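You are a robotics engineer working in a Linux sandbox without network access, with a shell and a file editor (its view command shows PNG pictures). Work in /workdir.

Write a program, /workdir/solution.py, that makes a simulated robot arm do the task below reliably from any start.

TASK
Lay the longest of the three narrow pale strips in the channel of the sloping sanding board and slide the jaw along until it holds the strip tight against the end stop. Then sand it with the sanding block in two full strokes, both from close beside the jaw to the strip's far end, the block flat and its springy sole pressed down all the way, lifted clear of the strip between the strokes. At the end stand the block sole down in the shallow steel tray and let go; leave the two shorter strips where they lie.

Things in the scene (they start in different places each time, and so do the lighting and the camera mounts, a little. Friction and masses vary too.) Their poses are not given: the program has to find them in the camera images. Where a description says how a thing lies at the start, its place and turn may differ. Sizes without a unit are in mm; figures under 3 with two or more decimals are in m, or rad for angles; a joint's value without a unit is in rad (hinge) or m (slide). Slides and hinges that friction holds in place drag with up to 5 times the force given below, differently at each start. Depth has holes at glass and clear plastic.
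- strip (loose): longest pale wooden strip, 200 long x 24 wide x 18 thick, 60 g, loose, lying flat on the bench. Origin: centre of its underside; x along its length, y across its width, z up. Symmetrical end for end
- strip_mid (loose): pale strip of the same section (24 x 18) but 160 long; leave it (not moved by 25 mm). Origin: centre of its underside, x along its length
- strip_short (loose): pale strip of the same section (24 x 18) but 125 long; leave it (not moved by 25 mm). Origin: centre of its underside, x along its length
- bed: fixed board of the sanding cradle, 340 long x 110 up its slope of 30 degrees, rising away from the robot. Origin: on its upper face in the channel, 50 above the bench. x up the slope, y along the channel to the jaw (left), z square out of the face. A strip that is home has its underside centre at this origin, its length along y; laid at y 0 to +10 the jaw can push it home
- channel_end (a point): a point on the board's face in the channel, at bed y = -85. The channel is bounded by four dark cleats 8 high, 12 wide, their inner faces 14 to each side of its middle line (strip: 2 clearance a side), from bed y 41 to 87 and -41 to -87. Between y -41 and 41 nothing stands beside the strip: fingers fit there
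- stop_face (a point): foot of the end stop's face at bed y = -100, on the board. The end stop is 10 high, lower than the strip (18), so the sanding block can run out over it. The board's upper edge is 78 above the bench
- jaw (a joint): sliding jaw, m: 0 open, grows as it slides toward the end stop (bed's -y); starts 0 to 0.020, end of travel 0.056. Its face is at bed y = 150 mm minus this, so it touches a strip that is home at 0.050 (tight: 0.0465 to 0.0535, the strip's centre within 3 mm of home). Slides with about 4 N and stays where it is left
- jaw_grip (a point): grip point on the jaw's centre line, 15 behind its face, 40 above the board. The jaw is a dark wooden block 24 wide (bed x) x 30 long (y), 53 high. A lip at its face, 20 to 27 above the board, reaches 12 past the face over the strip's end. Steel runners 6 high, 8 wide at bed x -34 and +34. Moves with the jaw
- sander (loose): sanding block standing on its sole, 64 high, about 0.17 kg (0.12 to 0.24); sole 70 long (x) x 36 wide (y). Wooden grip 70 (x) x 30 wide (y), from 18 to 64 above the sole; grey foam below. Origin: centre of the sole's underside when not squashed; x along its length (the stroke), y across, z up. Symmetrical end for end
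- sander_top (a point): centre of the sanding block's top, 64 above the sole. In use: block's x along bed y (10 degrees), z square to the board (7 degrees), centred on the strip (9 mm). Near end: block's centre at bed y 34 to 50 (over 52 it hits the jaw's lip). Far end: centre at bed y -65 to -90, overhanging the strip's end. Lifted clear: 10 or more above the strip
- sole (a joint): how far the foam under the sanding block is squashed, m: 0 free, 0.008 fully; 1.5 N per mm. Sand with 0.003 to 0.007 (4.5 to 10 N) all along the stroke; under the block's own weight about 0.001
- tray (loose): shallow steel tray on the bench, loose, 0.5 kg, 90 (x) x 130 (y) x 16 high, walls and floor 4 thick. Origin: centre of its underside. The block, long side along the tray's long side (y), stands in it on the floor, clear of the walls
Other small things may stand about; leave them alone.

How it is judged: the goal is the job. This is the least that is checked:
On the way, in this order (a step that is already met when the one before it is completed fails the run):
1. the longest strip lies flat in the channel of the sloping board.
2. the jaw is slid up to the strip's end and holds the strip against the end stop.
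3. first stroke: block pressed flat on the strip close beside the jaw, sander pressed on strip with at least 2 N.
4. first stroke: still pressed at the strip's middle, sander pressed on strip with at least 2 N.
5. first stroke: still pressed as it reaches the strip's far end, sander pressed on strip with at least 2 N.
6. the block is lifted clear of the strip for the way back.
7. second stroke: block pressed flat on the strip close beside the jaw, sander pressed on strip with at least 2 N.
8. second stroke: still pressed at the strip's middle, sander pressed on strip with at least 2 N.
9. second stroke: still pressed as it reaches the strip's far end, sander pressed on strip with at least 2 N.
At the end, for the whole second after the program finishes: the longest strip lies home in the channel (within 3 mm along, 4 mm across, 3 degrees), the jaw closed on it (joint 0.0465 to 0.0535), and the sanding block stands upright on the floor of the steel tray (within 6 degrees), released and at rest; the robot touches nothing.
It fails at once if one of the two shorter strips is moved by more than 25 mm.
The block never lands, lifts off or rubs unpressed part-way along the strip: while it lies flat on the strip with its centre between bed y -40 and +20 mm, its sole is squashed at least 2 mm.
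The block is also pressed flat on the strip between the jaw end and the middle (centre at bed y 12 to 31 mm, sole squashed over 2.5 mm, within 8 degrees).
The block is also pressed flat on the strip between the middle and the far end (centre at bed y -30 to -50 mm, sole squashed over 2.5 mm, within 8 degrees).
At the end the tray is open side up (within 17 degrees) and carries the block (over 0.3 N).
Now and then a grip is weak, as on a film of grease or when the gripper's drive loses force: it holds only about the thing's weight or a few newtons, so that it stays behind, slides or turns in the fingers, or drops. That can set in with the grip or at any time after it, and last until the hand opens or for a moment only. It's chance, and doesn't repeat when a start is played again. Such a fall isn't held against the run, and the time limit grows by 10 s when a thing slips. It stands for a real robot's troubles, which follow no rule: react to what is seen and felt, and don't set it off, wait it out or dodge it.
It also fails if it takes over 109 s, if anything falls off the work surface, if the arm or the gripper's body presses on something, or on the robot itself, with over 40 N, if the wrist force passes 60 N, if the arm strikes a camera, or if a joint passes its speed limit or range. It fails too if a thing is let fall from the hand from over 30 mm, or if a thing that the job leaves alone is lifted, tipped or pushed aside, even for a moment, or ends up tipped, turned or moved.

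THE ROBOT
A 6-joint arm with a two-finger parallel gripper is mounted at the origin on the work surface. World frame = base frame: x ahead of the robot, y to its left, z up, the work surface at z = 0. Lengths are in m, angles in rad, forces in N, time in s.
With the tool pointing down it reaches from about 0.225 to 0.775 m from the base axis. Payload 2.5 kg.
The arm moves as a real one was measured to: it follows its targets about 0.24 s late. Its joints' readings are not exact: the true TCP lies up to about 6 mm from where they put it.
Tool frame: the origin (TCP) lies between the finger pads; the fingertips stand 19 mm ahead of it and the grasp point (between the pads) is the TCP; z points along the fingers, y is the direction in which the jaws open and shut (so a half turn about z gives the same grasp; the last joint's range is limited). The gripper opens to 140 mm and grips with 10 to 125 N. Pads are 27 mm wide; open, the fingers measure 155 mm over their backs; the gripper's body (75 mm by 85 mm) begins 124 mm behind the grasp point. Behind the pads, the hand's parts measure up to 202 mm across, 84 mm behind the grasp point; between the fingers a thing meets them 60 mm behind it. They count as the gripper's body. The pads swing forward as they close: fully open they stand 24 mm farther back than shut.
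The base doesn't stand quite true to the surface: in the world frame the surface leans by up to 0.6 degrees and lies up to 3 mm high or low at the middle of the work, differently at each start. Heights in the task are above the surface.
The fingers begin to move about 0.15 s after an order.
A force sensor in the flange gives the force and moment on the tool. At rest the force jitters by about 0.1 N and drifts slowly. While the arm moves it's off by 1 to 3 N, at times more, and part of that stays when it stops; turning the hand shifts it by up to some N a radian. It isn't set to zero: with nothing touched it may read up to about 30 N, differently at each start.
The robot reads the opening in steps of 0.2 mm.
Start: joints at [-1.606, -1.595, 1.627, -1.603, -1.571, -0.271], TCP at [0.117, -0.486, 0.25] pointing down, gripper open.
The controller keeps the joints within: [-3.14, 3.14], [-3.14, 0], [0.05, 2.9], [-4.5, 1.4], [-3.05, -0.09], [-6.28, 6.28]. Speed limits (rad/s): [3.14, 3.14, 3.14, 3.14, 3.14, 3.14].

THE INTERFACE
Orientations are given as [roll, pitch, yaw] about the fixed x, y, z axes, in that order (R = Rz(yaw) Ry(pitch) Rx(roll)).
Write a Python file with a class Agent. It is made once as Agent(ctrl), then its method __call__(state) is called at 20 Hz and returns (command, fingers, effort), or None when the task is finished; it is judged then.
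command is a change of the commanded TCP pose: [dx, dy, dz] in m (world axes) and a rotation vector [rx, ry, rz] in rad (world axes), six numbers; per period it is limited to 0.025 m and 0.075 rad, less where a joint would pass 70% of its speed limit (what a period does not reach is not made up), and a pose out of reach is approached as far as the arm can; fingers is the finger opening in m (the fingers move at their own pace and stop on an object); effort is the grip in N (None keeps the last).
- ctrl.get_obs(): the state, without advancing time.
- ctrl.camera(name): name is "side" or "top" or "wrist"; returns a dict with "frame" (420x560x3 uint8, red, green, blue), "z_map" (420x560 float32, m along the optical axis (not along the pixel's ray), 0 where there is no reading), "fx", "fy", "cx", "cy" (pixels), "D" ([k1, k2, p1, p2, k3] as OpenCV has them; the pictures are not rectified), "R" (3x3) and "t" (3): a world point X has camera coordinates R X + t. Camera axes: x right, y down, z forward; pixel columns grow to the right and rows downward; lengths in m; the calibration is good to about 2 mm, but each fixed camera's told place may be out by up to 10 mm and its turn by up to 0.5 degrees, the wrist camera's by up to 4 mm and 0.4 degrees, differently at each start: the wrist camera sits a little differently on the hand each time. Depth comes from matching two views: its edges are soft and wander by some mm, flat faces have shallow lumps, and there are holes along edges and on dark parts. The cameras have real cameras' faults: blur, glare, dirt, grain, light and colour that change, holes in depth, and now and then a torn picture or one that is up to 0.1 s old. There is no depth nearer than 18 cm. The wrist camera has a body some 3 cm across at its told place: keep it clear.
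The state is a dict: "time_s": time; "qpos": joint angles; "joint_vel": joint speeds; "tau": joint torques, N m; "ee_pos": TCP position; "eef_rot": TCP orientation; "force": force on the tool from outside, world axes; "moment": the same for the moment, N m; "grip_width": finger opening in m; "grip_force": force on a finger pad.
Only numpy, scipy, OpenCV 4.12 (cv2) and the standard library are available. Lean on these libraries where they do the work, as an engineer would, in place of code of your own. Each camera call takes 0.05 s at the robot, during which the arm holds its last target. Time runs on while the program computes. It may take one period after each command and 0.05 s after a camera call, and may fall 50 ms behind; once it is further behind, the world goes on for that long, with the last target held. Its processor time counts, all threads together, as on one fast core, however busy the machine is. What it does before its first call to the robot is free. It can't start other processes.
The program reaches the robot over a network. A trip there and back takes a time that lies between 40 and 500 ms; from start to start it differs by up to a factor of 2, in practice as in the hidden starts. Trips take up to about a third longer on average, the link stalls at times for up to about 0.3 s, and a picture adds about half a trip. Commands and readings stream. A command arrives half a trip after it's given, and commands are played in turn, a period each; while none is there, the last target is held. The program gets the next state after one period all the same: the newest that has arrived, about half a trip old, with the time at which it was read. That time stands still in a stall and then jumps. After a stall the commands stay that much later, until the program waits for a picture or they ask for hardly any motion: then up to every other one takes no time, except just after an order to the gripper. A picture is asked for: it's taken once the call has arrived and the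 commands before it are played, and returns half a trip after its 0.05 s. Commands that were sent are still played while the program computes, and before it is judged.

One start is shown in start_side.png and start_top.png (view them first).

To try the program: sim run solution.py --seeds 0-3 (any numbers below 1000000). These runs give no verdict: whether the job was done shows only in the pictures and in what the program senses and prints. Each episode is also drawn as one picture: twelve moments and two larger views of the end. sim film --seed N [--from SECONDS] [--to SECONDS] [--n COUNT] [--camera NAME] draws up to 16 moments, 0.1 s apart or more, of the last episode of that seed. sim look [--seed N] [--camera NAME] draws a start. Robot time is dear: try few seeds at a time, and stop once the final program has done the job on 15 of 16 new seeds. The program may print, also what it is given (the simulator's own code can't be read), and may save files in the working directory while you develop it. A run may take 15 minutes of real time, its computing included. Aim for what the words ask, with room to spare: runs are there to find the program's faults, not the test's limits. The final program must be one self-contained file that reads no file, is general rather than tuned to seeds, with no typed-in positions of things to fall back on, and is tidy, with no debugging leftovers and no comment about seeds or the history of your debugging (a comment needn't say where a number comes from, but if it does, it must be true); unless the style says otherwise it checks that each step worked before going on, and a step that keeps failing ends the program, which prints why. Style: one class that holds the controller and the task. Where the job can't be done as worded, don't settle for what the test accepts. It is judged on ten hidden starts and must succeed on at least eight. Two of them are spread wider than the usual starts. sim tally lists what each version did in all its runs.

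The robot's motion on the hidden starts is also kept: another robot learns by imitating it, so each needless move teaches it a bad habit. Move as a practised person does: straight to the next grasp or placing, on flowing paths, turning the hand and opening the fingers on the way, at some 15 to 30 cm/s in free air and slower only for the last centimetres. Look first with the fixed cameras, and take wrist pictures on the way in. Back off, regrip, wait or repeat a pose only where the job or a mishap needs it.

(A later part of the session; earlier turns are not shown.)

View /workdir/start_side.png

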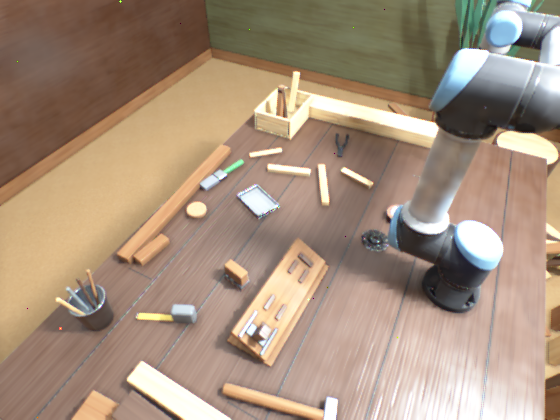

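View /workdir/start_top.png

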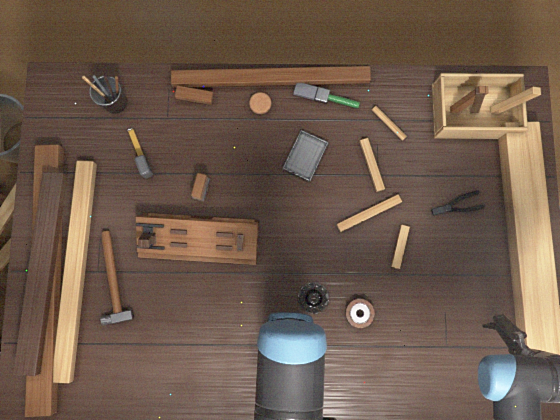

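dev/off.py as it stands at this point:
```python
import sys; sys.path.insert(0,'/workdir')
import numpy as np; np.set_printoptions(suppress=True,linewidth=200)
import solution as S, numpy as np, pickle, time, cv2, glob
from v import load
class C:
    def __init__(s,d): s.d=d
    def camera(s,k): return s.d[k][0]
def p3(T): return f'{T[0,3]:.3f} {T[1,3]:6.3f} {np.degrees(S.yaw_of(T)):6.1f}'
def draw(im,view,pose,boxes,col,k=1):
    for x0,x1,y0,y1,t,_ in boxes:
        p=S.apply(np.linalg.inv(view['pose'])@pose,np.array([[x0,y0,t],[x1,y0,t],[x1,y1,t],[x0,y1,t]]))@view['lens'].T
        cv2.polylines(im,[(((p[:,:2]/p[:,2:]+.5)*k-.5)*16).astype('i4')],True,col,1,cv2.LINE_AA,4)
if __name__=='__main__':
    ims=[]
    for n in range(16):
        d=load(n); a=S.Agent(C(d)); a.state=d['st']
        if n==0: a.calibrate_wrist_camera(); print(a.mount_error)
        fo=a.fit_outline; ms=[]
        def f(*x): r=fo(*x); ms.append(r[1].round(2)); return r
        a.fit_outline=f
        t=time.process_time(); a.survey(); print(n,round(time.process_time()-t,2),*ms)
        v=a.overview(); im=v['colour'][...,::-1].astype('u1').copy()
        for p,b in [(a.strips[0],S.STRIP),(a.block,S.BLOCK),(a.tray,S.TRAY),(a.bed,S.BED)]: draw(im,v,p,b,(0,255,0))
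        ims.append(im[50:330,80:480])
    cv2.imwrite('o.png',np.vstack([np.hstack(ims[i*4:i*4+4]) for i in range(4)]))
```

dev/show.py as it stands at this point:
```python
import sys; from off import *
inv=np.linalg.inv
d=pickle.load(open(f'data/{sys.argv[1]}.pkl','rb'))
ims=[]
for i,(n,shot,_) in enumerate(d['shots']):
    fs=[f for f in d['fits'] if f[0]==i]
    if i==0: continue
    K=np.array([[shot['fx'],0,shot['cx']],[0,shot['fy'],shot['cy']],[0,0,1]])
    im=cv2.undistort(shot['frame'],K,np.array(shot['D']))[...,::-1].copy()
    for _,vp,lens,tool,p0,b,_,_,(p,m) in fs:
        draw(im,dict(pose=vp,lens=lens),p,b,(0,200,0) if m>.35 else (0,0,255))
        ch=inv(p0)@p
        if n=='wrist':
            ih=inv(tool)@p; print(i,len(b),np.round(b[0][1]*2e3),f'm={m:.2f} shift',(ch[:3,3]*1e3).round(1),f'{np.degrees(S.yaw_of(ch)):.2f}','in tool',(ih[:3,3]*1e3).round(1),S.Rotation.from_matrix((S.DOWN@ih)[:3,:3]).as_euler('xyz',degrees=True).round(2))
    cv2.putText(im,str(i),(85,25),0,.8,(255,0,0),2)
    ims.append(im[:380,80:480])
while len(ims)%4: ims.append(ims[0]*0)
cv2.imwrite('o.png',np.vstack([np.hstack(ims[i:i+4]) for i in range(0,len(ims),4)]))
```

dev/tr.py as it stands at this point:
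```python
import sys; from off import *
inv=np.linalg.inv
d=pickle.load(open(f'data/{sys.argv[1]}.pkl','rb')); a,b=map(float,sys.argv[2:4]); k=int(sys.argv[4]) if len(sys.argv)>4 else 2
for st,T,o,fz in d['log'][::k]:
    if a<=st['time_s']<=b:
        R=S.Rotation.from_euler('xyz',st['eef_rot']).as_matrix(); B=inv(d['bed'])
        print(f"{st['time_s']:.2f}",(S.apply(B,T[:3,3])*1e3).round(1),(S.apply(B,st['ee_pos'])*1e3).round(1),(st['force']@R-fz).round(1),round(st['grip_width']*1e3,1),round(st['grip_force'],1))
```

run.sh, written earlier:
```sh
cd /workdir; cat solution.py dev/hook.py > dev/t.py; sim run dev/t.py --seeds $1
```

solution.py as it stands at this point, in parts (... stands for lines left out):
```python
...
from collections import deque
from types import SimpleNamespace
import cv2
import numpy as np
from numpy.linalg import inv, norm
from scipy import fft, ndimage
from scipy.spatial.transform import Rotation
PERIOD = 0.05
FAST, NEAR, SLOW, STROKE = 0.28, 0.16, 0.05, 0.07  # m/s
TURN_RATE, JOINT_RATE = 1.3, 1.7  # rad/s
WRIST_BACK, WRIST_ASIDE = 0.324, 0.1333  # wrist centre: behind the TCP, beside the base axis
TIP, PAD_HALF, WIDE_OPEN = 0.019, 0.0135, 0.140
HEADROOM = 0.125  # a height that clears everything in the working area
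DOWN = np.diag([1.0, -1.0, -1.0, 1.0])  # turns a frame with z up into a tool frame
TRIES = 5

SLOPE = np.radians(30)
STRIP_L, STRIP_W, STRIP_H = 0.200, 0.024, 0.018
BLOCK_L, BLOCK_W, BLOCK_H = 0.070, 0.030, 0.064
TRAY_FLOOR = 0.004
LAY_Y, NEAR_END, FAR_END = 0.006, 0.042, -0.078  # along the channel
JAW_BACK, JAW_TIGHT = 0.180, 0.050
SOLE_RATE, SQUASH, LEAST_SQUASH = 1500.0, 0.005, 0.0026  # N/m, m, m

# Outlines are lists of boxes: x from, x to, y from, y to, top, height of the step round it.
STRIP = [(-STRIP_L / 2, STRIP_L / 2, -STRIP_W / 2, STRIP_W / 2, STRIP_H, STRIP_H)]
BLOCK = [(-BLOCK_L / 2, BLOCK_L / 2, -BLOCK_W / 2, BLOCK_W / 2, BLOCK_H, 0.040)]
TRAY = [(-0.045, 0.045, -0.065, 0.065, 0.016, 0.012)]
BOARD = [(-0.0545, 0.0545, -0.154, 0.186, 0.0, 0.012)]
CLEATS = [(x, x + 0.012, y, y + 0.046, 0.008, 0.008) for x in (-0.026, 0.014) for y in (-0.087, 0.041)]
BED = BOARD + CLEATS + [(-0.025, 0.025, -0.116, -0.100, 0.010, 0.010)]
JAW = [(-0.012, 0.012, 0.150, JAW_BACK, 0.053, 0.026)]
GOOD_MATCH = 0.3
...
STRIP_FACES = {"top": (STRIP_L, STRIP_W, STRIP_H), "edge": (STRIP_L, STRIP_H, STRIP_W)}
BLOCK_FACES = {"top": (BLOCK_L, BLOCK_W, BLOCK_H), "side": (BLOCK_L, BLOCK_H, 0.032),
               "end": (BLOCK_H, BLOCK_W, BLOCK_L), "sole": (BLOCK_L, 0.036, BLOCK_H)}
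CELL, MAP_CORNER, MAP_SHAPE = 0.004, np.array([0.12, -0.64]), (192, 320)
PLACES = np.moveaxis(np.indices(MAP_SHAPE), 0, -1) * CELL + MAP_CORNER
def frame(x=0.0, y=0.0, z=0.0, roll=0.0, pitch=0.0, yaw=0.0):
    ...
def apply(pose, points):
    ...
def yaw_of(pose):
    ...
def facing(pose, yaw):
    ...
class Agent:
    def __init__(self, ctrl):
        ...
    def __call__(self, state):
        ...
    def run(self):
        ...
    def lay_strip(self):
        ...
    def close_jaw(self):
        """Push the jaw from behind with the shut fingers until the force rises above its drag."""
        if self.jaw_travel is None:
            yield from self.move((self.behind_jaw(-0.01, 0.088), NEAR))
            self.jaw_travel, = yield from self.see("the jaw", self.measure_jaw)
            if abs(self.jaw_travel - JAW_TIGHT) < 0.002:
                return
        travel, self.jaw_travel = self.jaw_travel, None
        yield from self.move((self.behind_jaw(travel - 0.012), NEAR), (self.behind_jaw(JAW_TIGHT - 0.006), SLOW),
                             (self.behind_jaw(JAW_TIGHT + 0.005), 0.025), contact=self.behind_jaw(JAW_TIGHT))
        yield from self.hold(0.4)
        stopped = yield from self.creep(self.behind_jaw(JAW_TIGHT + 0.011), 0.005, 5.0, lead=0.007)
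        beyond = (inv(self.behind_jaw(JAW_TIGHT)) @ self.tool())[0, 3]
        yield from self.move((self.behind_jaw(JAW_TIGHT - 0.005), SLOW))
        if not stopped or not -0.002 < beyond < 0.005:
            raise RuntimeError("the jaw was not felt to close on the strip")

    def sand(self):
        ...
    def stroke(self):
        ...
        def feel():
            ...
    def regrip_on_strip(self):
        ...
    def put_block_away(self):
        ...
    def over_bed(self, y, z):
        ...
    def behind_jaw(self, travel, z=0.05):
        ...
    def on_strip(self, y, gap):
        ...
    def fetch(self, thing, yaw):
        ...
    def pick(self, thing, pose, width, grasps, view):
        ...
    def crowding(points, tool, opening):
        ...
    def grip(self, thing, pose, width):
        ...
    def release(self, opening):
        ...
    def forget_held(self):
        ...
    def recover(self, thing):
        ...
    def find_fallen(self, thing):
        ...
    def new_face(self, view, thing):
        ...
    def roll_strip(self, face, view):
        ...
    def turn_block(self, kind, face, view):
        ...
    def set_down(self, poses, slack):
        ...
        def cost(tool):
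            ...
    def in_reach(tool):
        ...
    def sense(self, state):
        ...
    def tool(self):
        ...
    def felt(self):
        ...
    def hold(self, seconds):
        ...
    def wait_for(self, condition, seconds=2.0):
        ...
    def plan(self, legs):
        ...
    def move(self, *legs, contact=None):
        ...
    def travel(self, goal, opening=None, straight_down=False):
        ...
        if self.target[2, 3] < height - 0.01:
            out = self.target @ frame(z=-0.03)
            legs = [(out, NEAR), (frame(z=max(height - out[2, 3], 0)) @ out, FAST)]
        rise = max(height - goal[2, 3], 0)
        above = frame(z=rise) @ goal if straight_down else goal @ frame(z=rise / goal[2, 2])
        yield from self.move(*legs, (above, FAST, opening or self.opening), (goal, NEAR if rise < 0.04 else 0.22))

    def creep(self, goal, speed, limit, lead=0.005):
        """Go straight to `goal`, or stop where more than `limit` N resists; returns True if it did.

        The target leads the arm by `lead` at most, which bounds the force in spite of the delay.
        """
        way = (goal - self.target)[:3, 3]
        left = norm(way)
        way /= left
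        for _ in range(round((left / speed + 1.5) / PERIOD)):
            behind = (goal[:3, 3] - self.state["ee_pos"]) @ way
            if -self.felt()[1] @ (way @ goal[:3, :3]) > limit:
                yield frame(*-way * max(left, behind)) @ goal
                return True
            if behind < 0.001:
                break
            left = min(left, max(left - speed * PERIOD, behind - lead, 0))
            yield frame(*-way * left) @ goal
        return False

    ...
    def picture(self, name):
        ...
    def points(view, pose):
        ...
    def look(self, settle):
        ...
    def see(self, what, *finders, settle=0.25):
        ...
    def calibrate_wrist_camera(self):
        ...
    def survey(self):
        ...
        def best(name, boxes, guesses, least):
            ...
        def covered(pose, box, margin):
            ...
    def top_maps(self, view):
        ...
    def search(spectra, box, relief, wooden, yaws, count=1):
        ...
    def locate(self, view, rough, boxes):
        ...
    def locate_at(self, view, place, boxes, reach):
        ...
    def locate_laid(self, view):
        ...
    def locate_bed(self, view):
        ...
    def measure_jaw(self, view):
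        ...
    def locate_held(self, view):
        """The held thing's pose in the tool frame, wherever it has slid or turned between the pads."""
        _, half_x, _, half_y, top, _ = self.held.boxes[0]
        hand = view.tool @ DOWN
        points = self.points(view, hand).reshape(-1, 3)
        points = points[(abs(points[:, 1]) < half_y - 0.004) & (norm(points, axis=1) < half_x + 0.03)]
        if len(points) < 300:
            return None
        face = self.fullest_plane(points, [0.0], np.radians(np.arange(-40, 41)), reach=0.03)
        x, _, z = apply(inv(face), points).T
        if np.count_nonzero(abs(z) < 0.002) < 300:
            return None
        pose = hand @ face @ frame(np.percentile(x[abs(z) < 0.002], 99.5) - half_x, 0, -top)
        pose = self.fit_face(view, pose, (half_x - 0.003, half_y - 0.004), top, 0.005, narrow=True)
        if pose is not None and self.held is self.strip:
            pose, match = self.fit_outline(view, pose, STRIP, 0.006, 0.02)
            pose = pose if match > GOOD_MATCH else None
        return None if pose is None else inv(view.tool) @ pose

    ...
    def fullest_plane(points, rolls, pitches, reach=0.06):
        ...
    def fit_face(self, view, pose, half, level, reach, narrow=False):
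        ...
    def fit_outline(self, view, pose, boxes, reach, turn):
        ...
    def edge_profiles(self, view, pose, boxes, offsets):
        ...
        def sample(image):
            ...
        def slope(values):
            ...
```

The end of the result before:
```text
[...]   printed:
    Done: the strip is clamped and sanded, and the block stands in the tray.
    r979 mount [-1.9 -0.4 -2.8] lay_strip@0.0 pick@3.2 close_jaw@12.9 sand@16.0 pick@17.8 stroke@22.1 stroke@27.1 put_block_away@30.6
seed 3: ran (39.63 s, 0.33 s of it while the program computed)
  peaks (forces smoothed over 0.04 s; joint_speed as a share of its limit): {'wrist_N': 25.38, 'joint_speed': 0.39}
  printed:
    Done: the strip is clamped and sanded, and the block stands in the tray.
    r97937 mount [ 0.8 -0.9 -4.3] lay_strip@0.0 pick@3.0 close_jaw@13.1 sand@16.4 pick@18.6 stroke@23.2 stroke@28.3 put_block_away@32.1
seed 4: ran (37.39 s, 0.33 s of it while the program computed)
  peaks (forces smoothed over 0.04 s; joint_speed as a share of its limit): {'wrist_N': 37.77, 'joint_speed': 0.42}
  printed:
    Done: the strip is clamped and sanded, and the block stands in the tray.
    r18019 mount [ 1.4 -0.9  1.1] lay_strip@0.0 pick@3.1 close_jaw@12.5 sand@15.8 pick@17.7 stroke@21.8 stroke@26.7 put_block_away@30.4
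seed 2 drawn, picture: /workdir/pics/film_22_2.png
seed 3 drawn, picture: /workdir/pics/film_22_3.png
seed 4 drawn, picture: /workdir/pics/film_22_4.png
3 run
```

```bash
cd /workdir/dev; cat > st.py <<'E'
import sys; from off import *
inv=np.linalg.inv
for key in sys.argv[1:]:
    d=pickle.load(open(f'data/{key}.pkl','rb')); B=inv(d['bed']); L=d['log']
    P=np.array([S.apply(B,l[0]['ee_pos']) for l in L])*1e3; t=np.array([l[0]['time_s'] for l in L])
    F=np.array([l[0]['force']@S.Rotation.from_euler('xyz',l[0]['eef_rot']).as_matrix() for l in L]); Fz=F-np.array([l[3] for l in L])
    M=d['marks']+[('end',len(L)-1,0)]; s=key
    for (n,a,_),(n2,b,_) in zip(M,M[1:]):
        if n=='pick' and n2=='close_jaw':
            k=[i for i in range(a,b) if abs(P[i,0])<5 and abs(P[i,1]-6)<20 and P[i,2]<33]
            s+=f' lay F{abs(Fz[k]).max(0).round(0)}' if k else ''
        if n=='close_jaw':
            k=a+P[a:b+8,1].argmin(); s+=f' | jaw y{P[k,1]:.1f} drag{np.median((F[a+3,0]-F[a:b,0])[(P[a:b,1]<165)&(P[a:b,1]>147)]):.0f} Fmax{norm_(F[a:b+8]-F[a+3]):.0f}' if (norm_:=lambda x:np.linalg.norm(x,axis=1).max()) else ''
        if n=='stroke':
            k=[i for i in range(a,min(b+8,len(L))) if -68<P[i,1]<36 and P[i,2]<75 and i>a+15]
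            if k: s+=f' | N {-Fz[k,2].max():.1f}..{-np.median(Fz[k,2]):.1f}..{-Fz[k,2].min():.1f} z{P[k,2].min():.1f}-{P[k,2].max():.1f}'
    ms=[f[-1][1] for f in d['fits'] if f[3] is not None and f[-1][1]<5]
    print(s,'| m',np.round(ms,2))
E
python3 st.py r979 r97937 r18019; python3 show.py r97937; python3 show.py r979;  python3 show.py r18019; python3 tr.py r18019 13 17
```

View /workdir/dev/o.png

View /workdir/pics/film_22_4.png

```text
r979 lay F[1. 1. 1.] | jaw y141.9 drag14 Fmax31 | N 4.5..6.0..7.1 z63.4-63.9 | N 4.8..5.8..6.9 z63.7-64.0 | m [0.56 0.94 0.6  0.65 0.74 0.58 0.93 0.53]
r97937 lay F[1. 2. 1.] | jaw y141.7 drag6 Fmax25 | N 5.7..6.7..7.7 z63.2-63.3 | N 4.8..6.6..8.1 z63.2-63.3 | m [0.75 0.97 0.64 0.62 0.68 0.78 0.89 0.68]
r18019 lay F[1. 1. 1.] | jaw y142.3 drag8 Fmax39 | N 5.3..6.8..7.9 z63.6-63.7 | N 4.6..6.4..7.8 z63.6-63.7 | m [0.74 0.98 0.72 0.63 0.78 0.64 0.99 0.66]
2 1 200.0 m=0.75 shift [-9.1 -1.2  0. ] 0.64 in tool [-14.   -1.  146.5] [ 0.96  0.38 -0.14]
3 1 200.0 m=0.97 shift [1.9 0.4 0. ] 0.02 in tool [-0.4 -0.4 23.4] [0.   0.36 0.02]
3 1 200.0 m=9.00 shift [-0.4  0.4 -0.4] 0.02 in tool [-0.4 -0.4 23.4] [0.   0.36 0.02]
3 6 109.0 m=0.64 shift [-3.8  2.1  0. ] 0.95 in tool [ 3.5  3.6 83.2] [ 0.62 -1.11 91.01]
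4 1 200.0 m=0.62 shift [-1.4  0.3  0. ] -0.11 in tool [191.5  -0.1  87.9] [ 0.04 -0.01 -0.13]
4 1 24.0 m=0.68 shift [ 2.8 21.3  0. ] 0.00 in tool [202.6  -2.6  87.9] [-0.01 -0.04 89.98]
5 1 70.0 m=0.78 shift [-0.9  1.  -0. ] -2.76 in tool [ -1.5  -3.5 140.8] [ 0.45  0.69 -3.44]
6 1 70.0 m=9.00 shift [-3.1  0.  -2.2] -0.00 in tool [-3.1  0.  50.2] [-0.    0.82 -0.  ]
7 1 70.0 m=9.00 shift [ 0.  0. -0.] 0.00 in tool [-3.1  0.  50.2] [0.   0.85 0.  ]
8 1 70.0 m=9.00 shift [-0.1  0.  -0.1] 0.00 in tool [-3.2 -0.  50.3] [-0.    0.89  0.  ]
8 1 90.0 m=0.89 shift [-0.3 -6.9  0. ] 1.27 in tool [-10.8  -0.9 113. ] [  0.01   0.76 -88.67]
9 1 70.0 m=0.68 shift [3.6 0.4 0. ] 0.42 in tool [  0.3  -0.3 127.2] [-0.    0.91  0.42]
2 1 200.0 m=0.56 shift [-2.8 -2.8  0. ] 1.06 in tool [  1.9   0.4 143.8] [-0.24 -0.36  1.84]
3 1 200.0 m=0.94 shift [ 1.4  0.3 -0. ] -0.32 in tool [-1.  -0.3 24.3] [ 0.   -0.41 -0.32]
3 1 200.0 m=9.00 shift [-1.   0.3 -1.3] -0.32 in tool [-1.  -0.3 24.3] [ 0.   -0.41 -0.32]
3 6 109.0 m=0.60 shift [-1.3  1.7  0. ] 0.45 in tool [ 4.2  1.2 81.8] [ 0.36 -0.24 90.38]
4 1 200.0 m=0.65 shift [-1.4  0.   0. ] 0.00 in tool [190.5   0.2  87.9] [ 0.06 -0.01 -0.03]
4 1 24.0 m=0.74 shift [ 2.2 12.5  0. ] -0.00 in tool [210.4  -2.   87.9] [-0.01 -0.06 89.97]
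5 1 70.0 m=0.58 shift [ 1.9  2.8 -0. ] -2.12 in tool [  6.1  -3.3 141.8] [-0.69  0.3   0.22]
6 1 70.0 m=9.00 shift [-5.3 -0.  -2.9] -0.00 in tool [-5.3 -0.  50.9] [ 0.   -0.55 -0.  ]
7 1 70.0 m=9.00 shift [ 0.5  0.  -0. ] 0.00 in tool [-4.7 -0.  50.9] [ 0.  -0.6  0. ]
8 1 70.0 m=9.00 shift [ 0.4  0.  -0.1] 0.00 in tool [-4.4 -0.  51. ] [ 0.   -0.57  0.  ]
8 1 90.0 m=0.93 shift [ 4.  -1.6  0. ] 0.21 in tool [ -5.6   2.9 119.3] [  0.66   0.18 -89.75]
9 1 70.0 m=0.53 shift [ 4.7 -0.4  0. ] 0.21 in tool [  0.2   0.6 126.7] [-0.02 -0.57  0.21]
2 1 200.0 m=0.74 shift [-7.5 10.6  0. ] 1.70 in tool [-12.6  -9.9 139.3] [ 0.45 -0.35  0.91]
3 1 200.0 m=0.98 shift [1.4 0.3 0. ] 0.06 in tool [-0.  -0.3 23.5] [-0.   -0.33  0.06]
3 1 200.0 m=9.00 shift [-0.   0.3 -0.5] 0.06 in tool [-0.  -0.3 23.5] [-0.   -0.33  0.06]
3 6 109.0 m=0.72 shift [-2.1  2.9  0. ] 1.66 in tool [ 2.2  2.1 82.2] [ 0.27 -0.36 91.75]
4 1 200.0 m=0.63 shift [-1.4  0.1  0. ] -0.11 in tool [190.5   0.2  88. ] [ 0.02 -0.   -0.12]
4 1 24.0 m=0.78 shift [ 2.8 20.9  0. ] 0.00 in tool [201.9  -2.5  88. ] [-0.   -0.02 89.99]
5 1 70.0 m=0.64 shift [ 0.3 -4.1  0. ] 0.64 in tool [  0.1  -1.1 144.5] [-0.23 -0.3  -0.92]
6 1 70.0 m=9.00 shift [-4.1 -0.  -2.4] 0.00 in tool [-4.1  0.  50.4] [-0.    0.01  0.  ]
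7 1 70.0 m=9.00 shift [ 0.4  0.  -0. ] -0.00 in tool [-3.8  0.  50.4] [-0.    0.07  0.  ]
8 1 70.0 m=9.00 shift [-0.3 -0.  -0.1] 0.00 in tool [-4.1  0.  50.6] [ 0.   -0.06  0.  ]
8 1 90.0 m=0.99 shift [ 1.9 -2.5 -0. ] 1.91 in tool [ -6.9   1.3 113.7] [ -0.03   0.37 -88.15]
9 1 70.0 m=0.66 shift [4.1 0.6 0. ] 0.32 in tool [  0.1  -0.4 126.4] [-0.02 -0.07  0.32]
13.07 [  0.  201.8  65.7] [  0.  203.2  88. ] [ 0.2 -0.1  0. ] 2.1 0.0
13.16 [  0.  199.3  56. ] [  0.1 203.3  87.3] [-0.2 -0.3  0.2] 2.1 0.0
13.27 [  0.  195.6  50.9] [  0.1 203.3  84.4] [-0.3 -0.5 -0.9] 2.1 0.0
13.36 [  0.  190.8  50. ] [  0.1 203.1  79.2] [0.  0.8 0.2] 2.1 0.0
13.45 [  0.  185.8  50. ] [  0.1 202.3  71.8] [ 0.3 -0.6  0.4] 2.1 0.0
13.57 [  0.  180.8  50. ] [  0.  200.   62.2] [-0.4 -0.4  0.7] 2.1 0.0
13.66 [  0.  175.8  50. ] [ -0.  197.2  56.6] [-0.4  0.4 -0.3] 2.1 0.0
13.77 [  0.  170.8  50. ] [ -0.  193.   52.9] [0.6 0.9 0.2] 2.1 0.0
13.85 [  0.  165.8  50. ] [ -0.  189.2  51.5] [-0.2 -0.3 -0.3] 2.1 0.0
13.95 [  0.  160.8  50. ] [  0.  185.5  51.1] [-3.9  1.9 -4.5] 2.1 3.7
14.07 [  0.  155.9  50. ] [  0.1 180.   50.9] [0.2 0.  0.1] 2.1 3.7
14.17 [  0.  151.6  50. ] [  0.1 175.   50.7] [0.3 0.  0.7] 2.1 3.7
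14.27 [  0. 148.  50.] [  0.  170.1  50.7] [-0.2  0.4 -0.3] 2.1 3.7
14.36 [  0.  145.2  50. ] [ -0.  165.5  50.6] [ 0.5  0.1 -0.9] 2.1 3.7
14.47 [  0.  142.7  50. ] [ -0.  160.2  50.6] [ 0.6  0.2 -0.4] 2.1 3.7
14.56 [  0.  140.6  50. ] [ -0.1 156.1  50.6] [ 0.3 -0.2  0. ] 2.1 3.7
14.67 [  0.  139.2  50. ] [ -0.1 151.9  50.5] [-0.6  0.5  0.5] 2.1 3.6
14.77 [  0.  138.6  50. ] [ -0.2 148.6  50.5] [0.7 0.1 0. ] 2.1 3.7
14.86 [  0.  138.5  50. ] [ -0.2 146.   50.5] [-0.1  0.7 -0.3] 2.1 3.7
14.95 [  0.  138.5  50. ] [ -0.1 143.8  50.5] [ 0.9  0.3 -0. ] 2.1 3.7
15.06 [  0.  138.5  50. ] [ -0.2 142.8  50.7] [-12.6  -2.    9.8] 2.1 10.6
15.16 [  0.  138.5  50. ] [ -0.2 142.5  50.8] [-20.2  -3.6  16.6] 2.1 14.5
15.26 [  0.  142.4  50. ] [ -0.2 142.4  50.8] [-24.2  -4.9  19.7] 2.1 16.4
15.36 [  0.  143.5  50. ] [ -0.2 142.3  50.9] [-26.   -5.   20.8] 2.1 17.3
15.47 [  0.  145.2  50. ] [ -0.2 142.3  50.9] [-27.1  -5.4  20.9] 2.1 17.6
15.57 [  0. 147.  50.] [ -0.2 142.5  50.8] [-21.2  -4.6  17. ] 2.1 14.9
15.66 [  0.  148.3  50. ] [ -0.2 142.9  50.7] [-8.9 -1.9  6.8] 2.1 8.6
15.76 [  0.  148.5  51.1] [ -0.2 143.4  50.5] [ 2.7 -1.7  2.4] 2.1 2.3
15.86 [  0.  148.5  56.9] [ -0.  144.1  50.1] [ 8.6 -3.2  5.7] 2.1 0.0
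15.96 [  1.5 148.5  68. ] [  0.  145.7  50. ] [ 7.7 -2.8  7.1] 2.1 0.0
15.98 [  7.2 144.1  79.7] [ -0.  146.1  50. ] [ 8.  -2.3  7.2] 2.1 0.0
16.17 [ 17.3 133.5  85.6] [ -0.1 147.8  51.6] [ 8.4 -2.2  6.2] 2.1 0.0
16.27 [ 31.4 116.5  84.4] [ -0.  148.2  54.2] [ 9.1 -2.1  8. ] 2.1 0.0
16.36 [46.5 94.7 76.4] [  0.3 148.2  58.7] [ 8.1 -2.1  7.4] 2.1 0.0
16.47 [61.6 72.6 68. ] [  3.  146.9  67.4] [ 7.8 -2.6  5.9] 2.1 0.0
16.57 [76.7 50.6 59.6] [  8.7 142.1  75.3] [ 7.8 -2.3  7.4] 2.9 0.0
16.67 [91.8 28.5 51.3] [ 18.1 132.3  79.8] [ 8.  -2.8  5.6] 26.5 0.0
16.77 [106.9   6.5  42.9] [ 30.4 117.4  79. ] [ 7.3 -3.   6.6] 51.4 0.0
16.86 [122.  -15.6  34.6] [ 43.  100.5  74.8] [ 7.7 -2.5  6.6] 54.0 0.0
16.97 [137.1 -37.6  26.2] [58.7 78.6 67.7] [ 8.7 -2.3  6. ] 54.0 0.0
```

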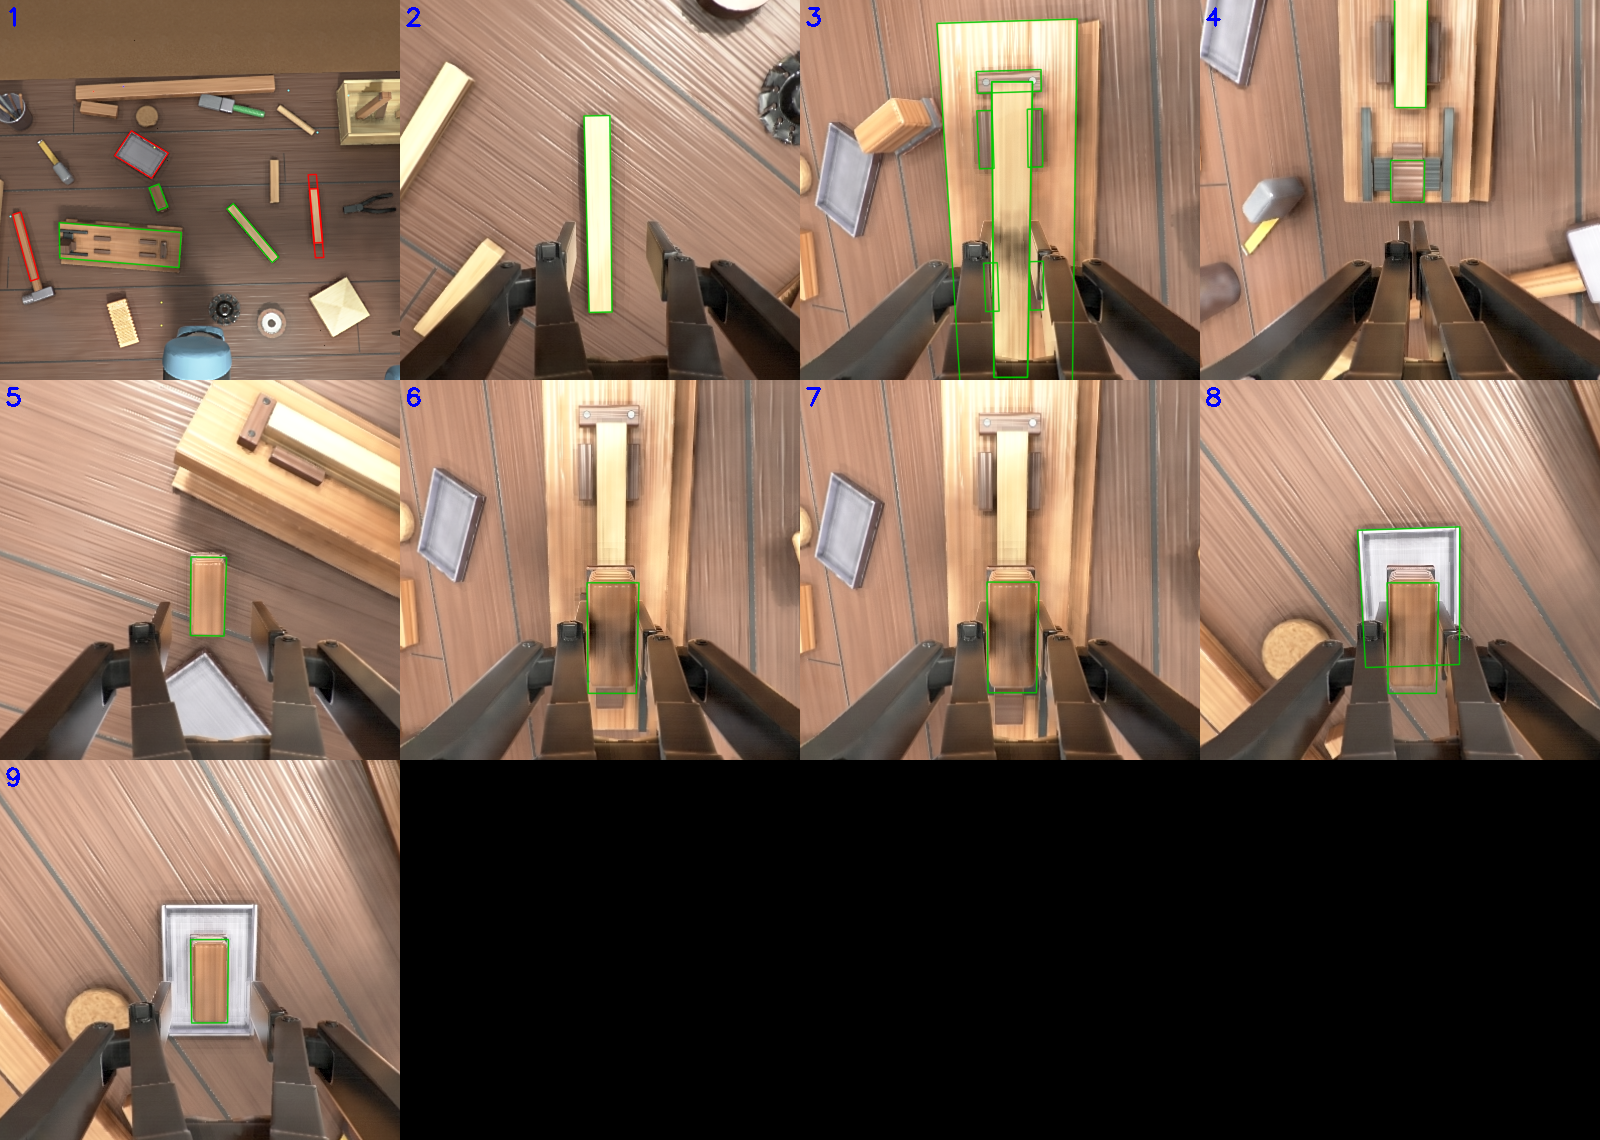

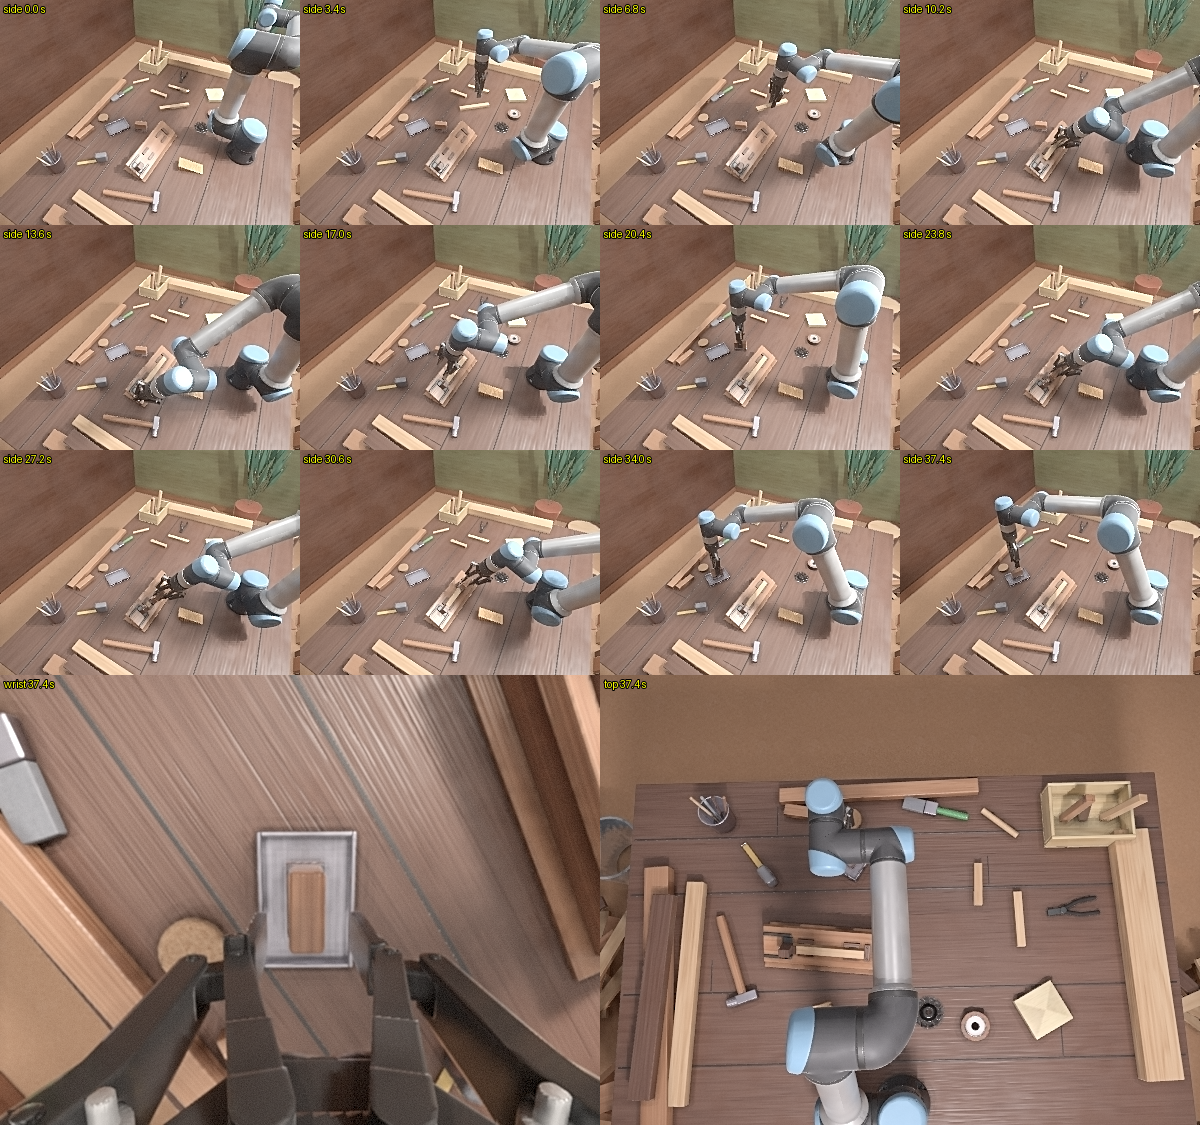

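```bash
cd /workdir; python3 - <<'E'
s=open('solution.py').read()
def rep(a,b):
    global s
    assert a in s,a
    s=s.replace(a,b)
rep("np.percentile(x[abs(z) < 0.002], 99.5) - half_x","np.percentile(x[abs(z + 0.005) < 0.007], 99) - half_x")
rep("JAW_TIGHT + 0.005), 0.025)","JAW_TIGHT + 0.0035), 0.025)")
rep("0.011), 0.005, 5.0, lead=0.007)","0.009), 0.003, 5.0)")
rep("self.behind_jaw(JAW_TIGHT - 0.005), SLOW)","self.behind_jaw(JAW_TIGHT - 0.012), NEAR)")
rep("limit, lead=0.005)","limit)"); rep("by `lead` at most","by 6 mm at most"); rep("behind - lead","behind - 0.006")
rep("1500.0, 0.005, 0.0026","1500.0, 0.0053, 0.0026")
open('solution.py','w').write(s)
E
cd dev; cat > mksab.sh <<'E'
# usage: mksab.sh seed "cond1" ["cond2"...]   conditions may use th (held name), T (target), b (target in bed frame), s
seed=$1; shift
{ echo "th=s.held.name if s.held else None; T=s.target; b=(np.linalg.inv(s.bed)@T)[:3,3] if s.bed is not None else None"
echo "s._k=getattr(s,'_k',0); s._n=getattr(s,'_n',0); conds=[$(for c in "$@"; do echo -n "'$c',"; done)]"
echo "if s._n==0 and s._k<len(conds) and th and eval(conds[s._k]): s._k+=1; s._n=${N:-8}; s._w=s.held_width+${W:-0.02}; print('forced open', round(st['time_s'],1), b.round(3))"
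echo "if s._n>0: s._n-=1; r=(r[0],s._w,r[2])"; } > /workdir/dev/sab.py
bash /workdir/dev/run.sh $seed-$seed | grep -v '^1 run'; rm /workdir/dev/sab.py
E
bash mksab.sh 5 'th=="strip" and T[2,3]>0.14 and b[1]>-0.06' 'th=="block" and T[2,3]>0.16 and b[0]<0.05'
```

```text
seed 5: ran (63.15 s, 1.04 s of it while the program computed)
  peaks (forces smoothed over 0.04 s; joint_speed as a share of its limit): {'wrist_N': 21.56, 'joint_speed': 0.56}
  printed:
    forced open 7.1 [ 0.    -0.049  0.122]
    8.0 s, g: the strip slipped out of the fingers
    forced open 27.7 [0.042 0.058 0.114]
    28.5 s, g: the block slipped out of the fingers
    Done: the strip is clamped and sanded, and the block stands in the tray.
    r94258 mount [ 3.6 -0.1 -1.7] lay_strip@0.0 pick@2.5 lay_strip@8.0 find_fallen@8.0 pick@10.8 close_jaw@19.7 sand@23.1 pick@24.6 sand@28.5 find_fallen@28.5 turn_block@31.4 pick@31.4 set_down@34.2 find_fallen@40.3 pick@42.2 stroke@47.5 stroke@52.5 put_block_away@56.2
seed 5 drawn, picture: /workdir/pics/film_23_5.png
```

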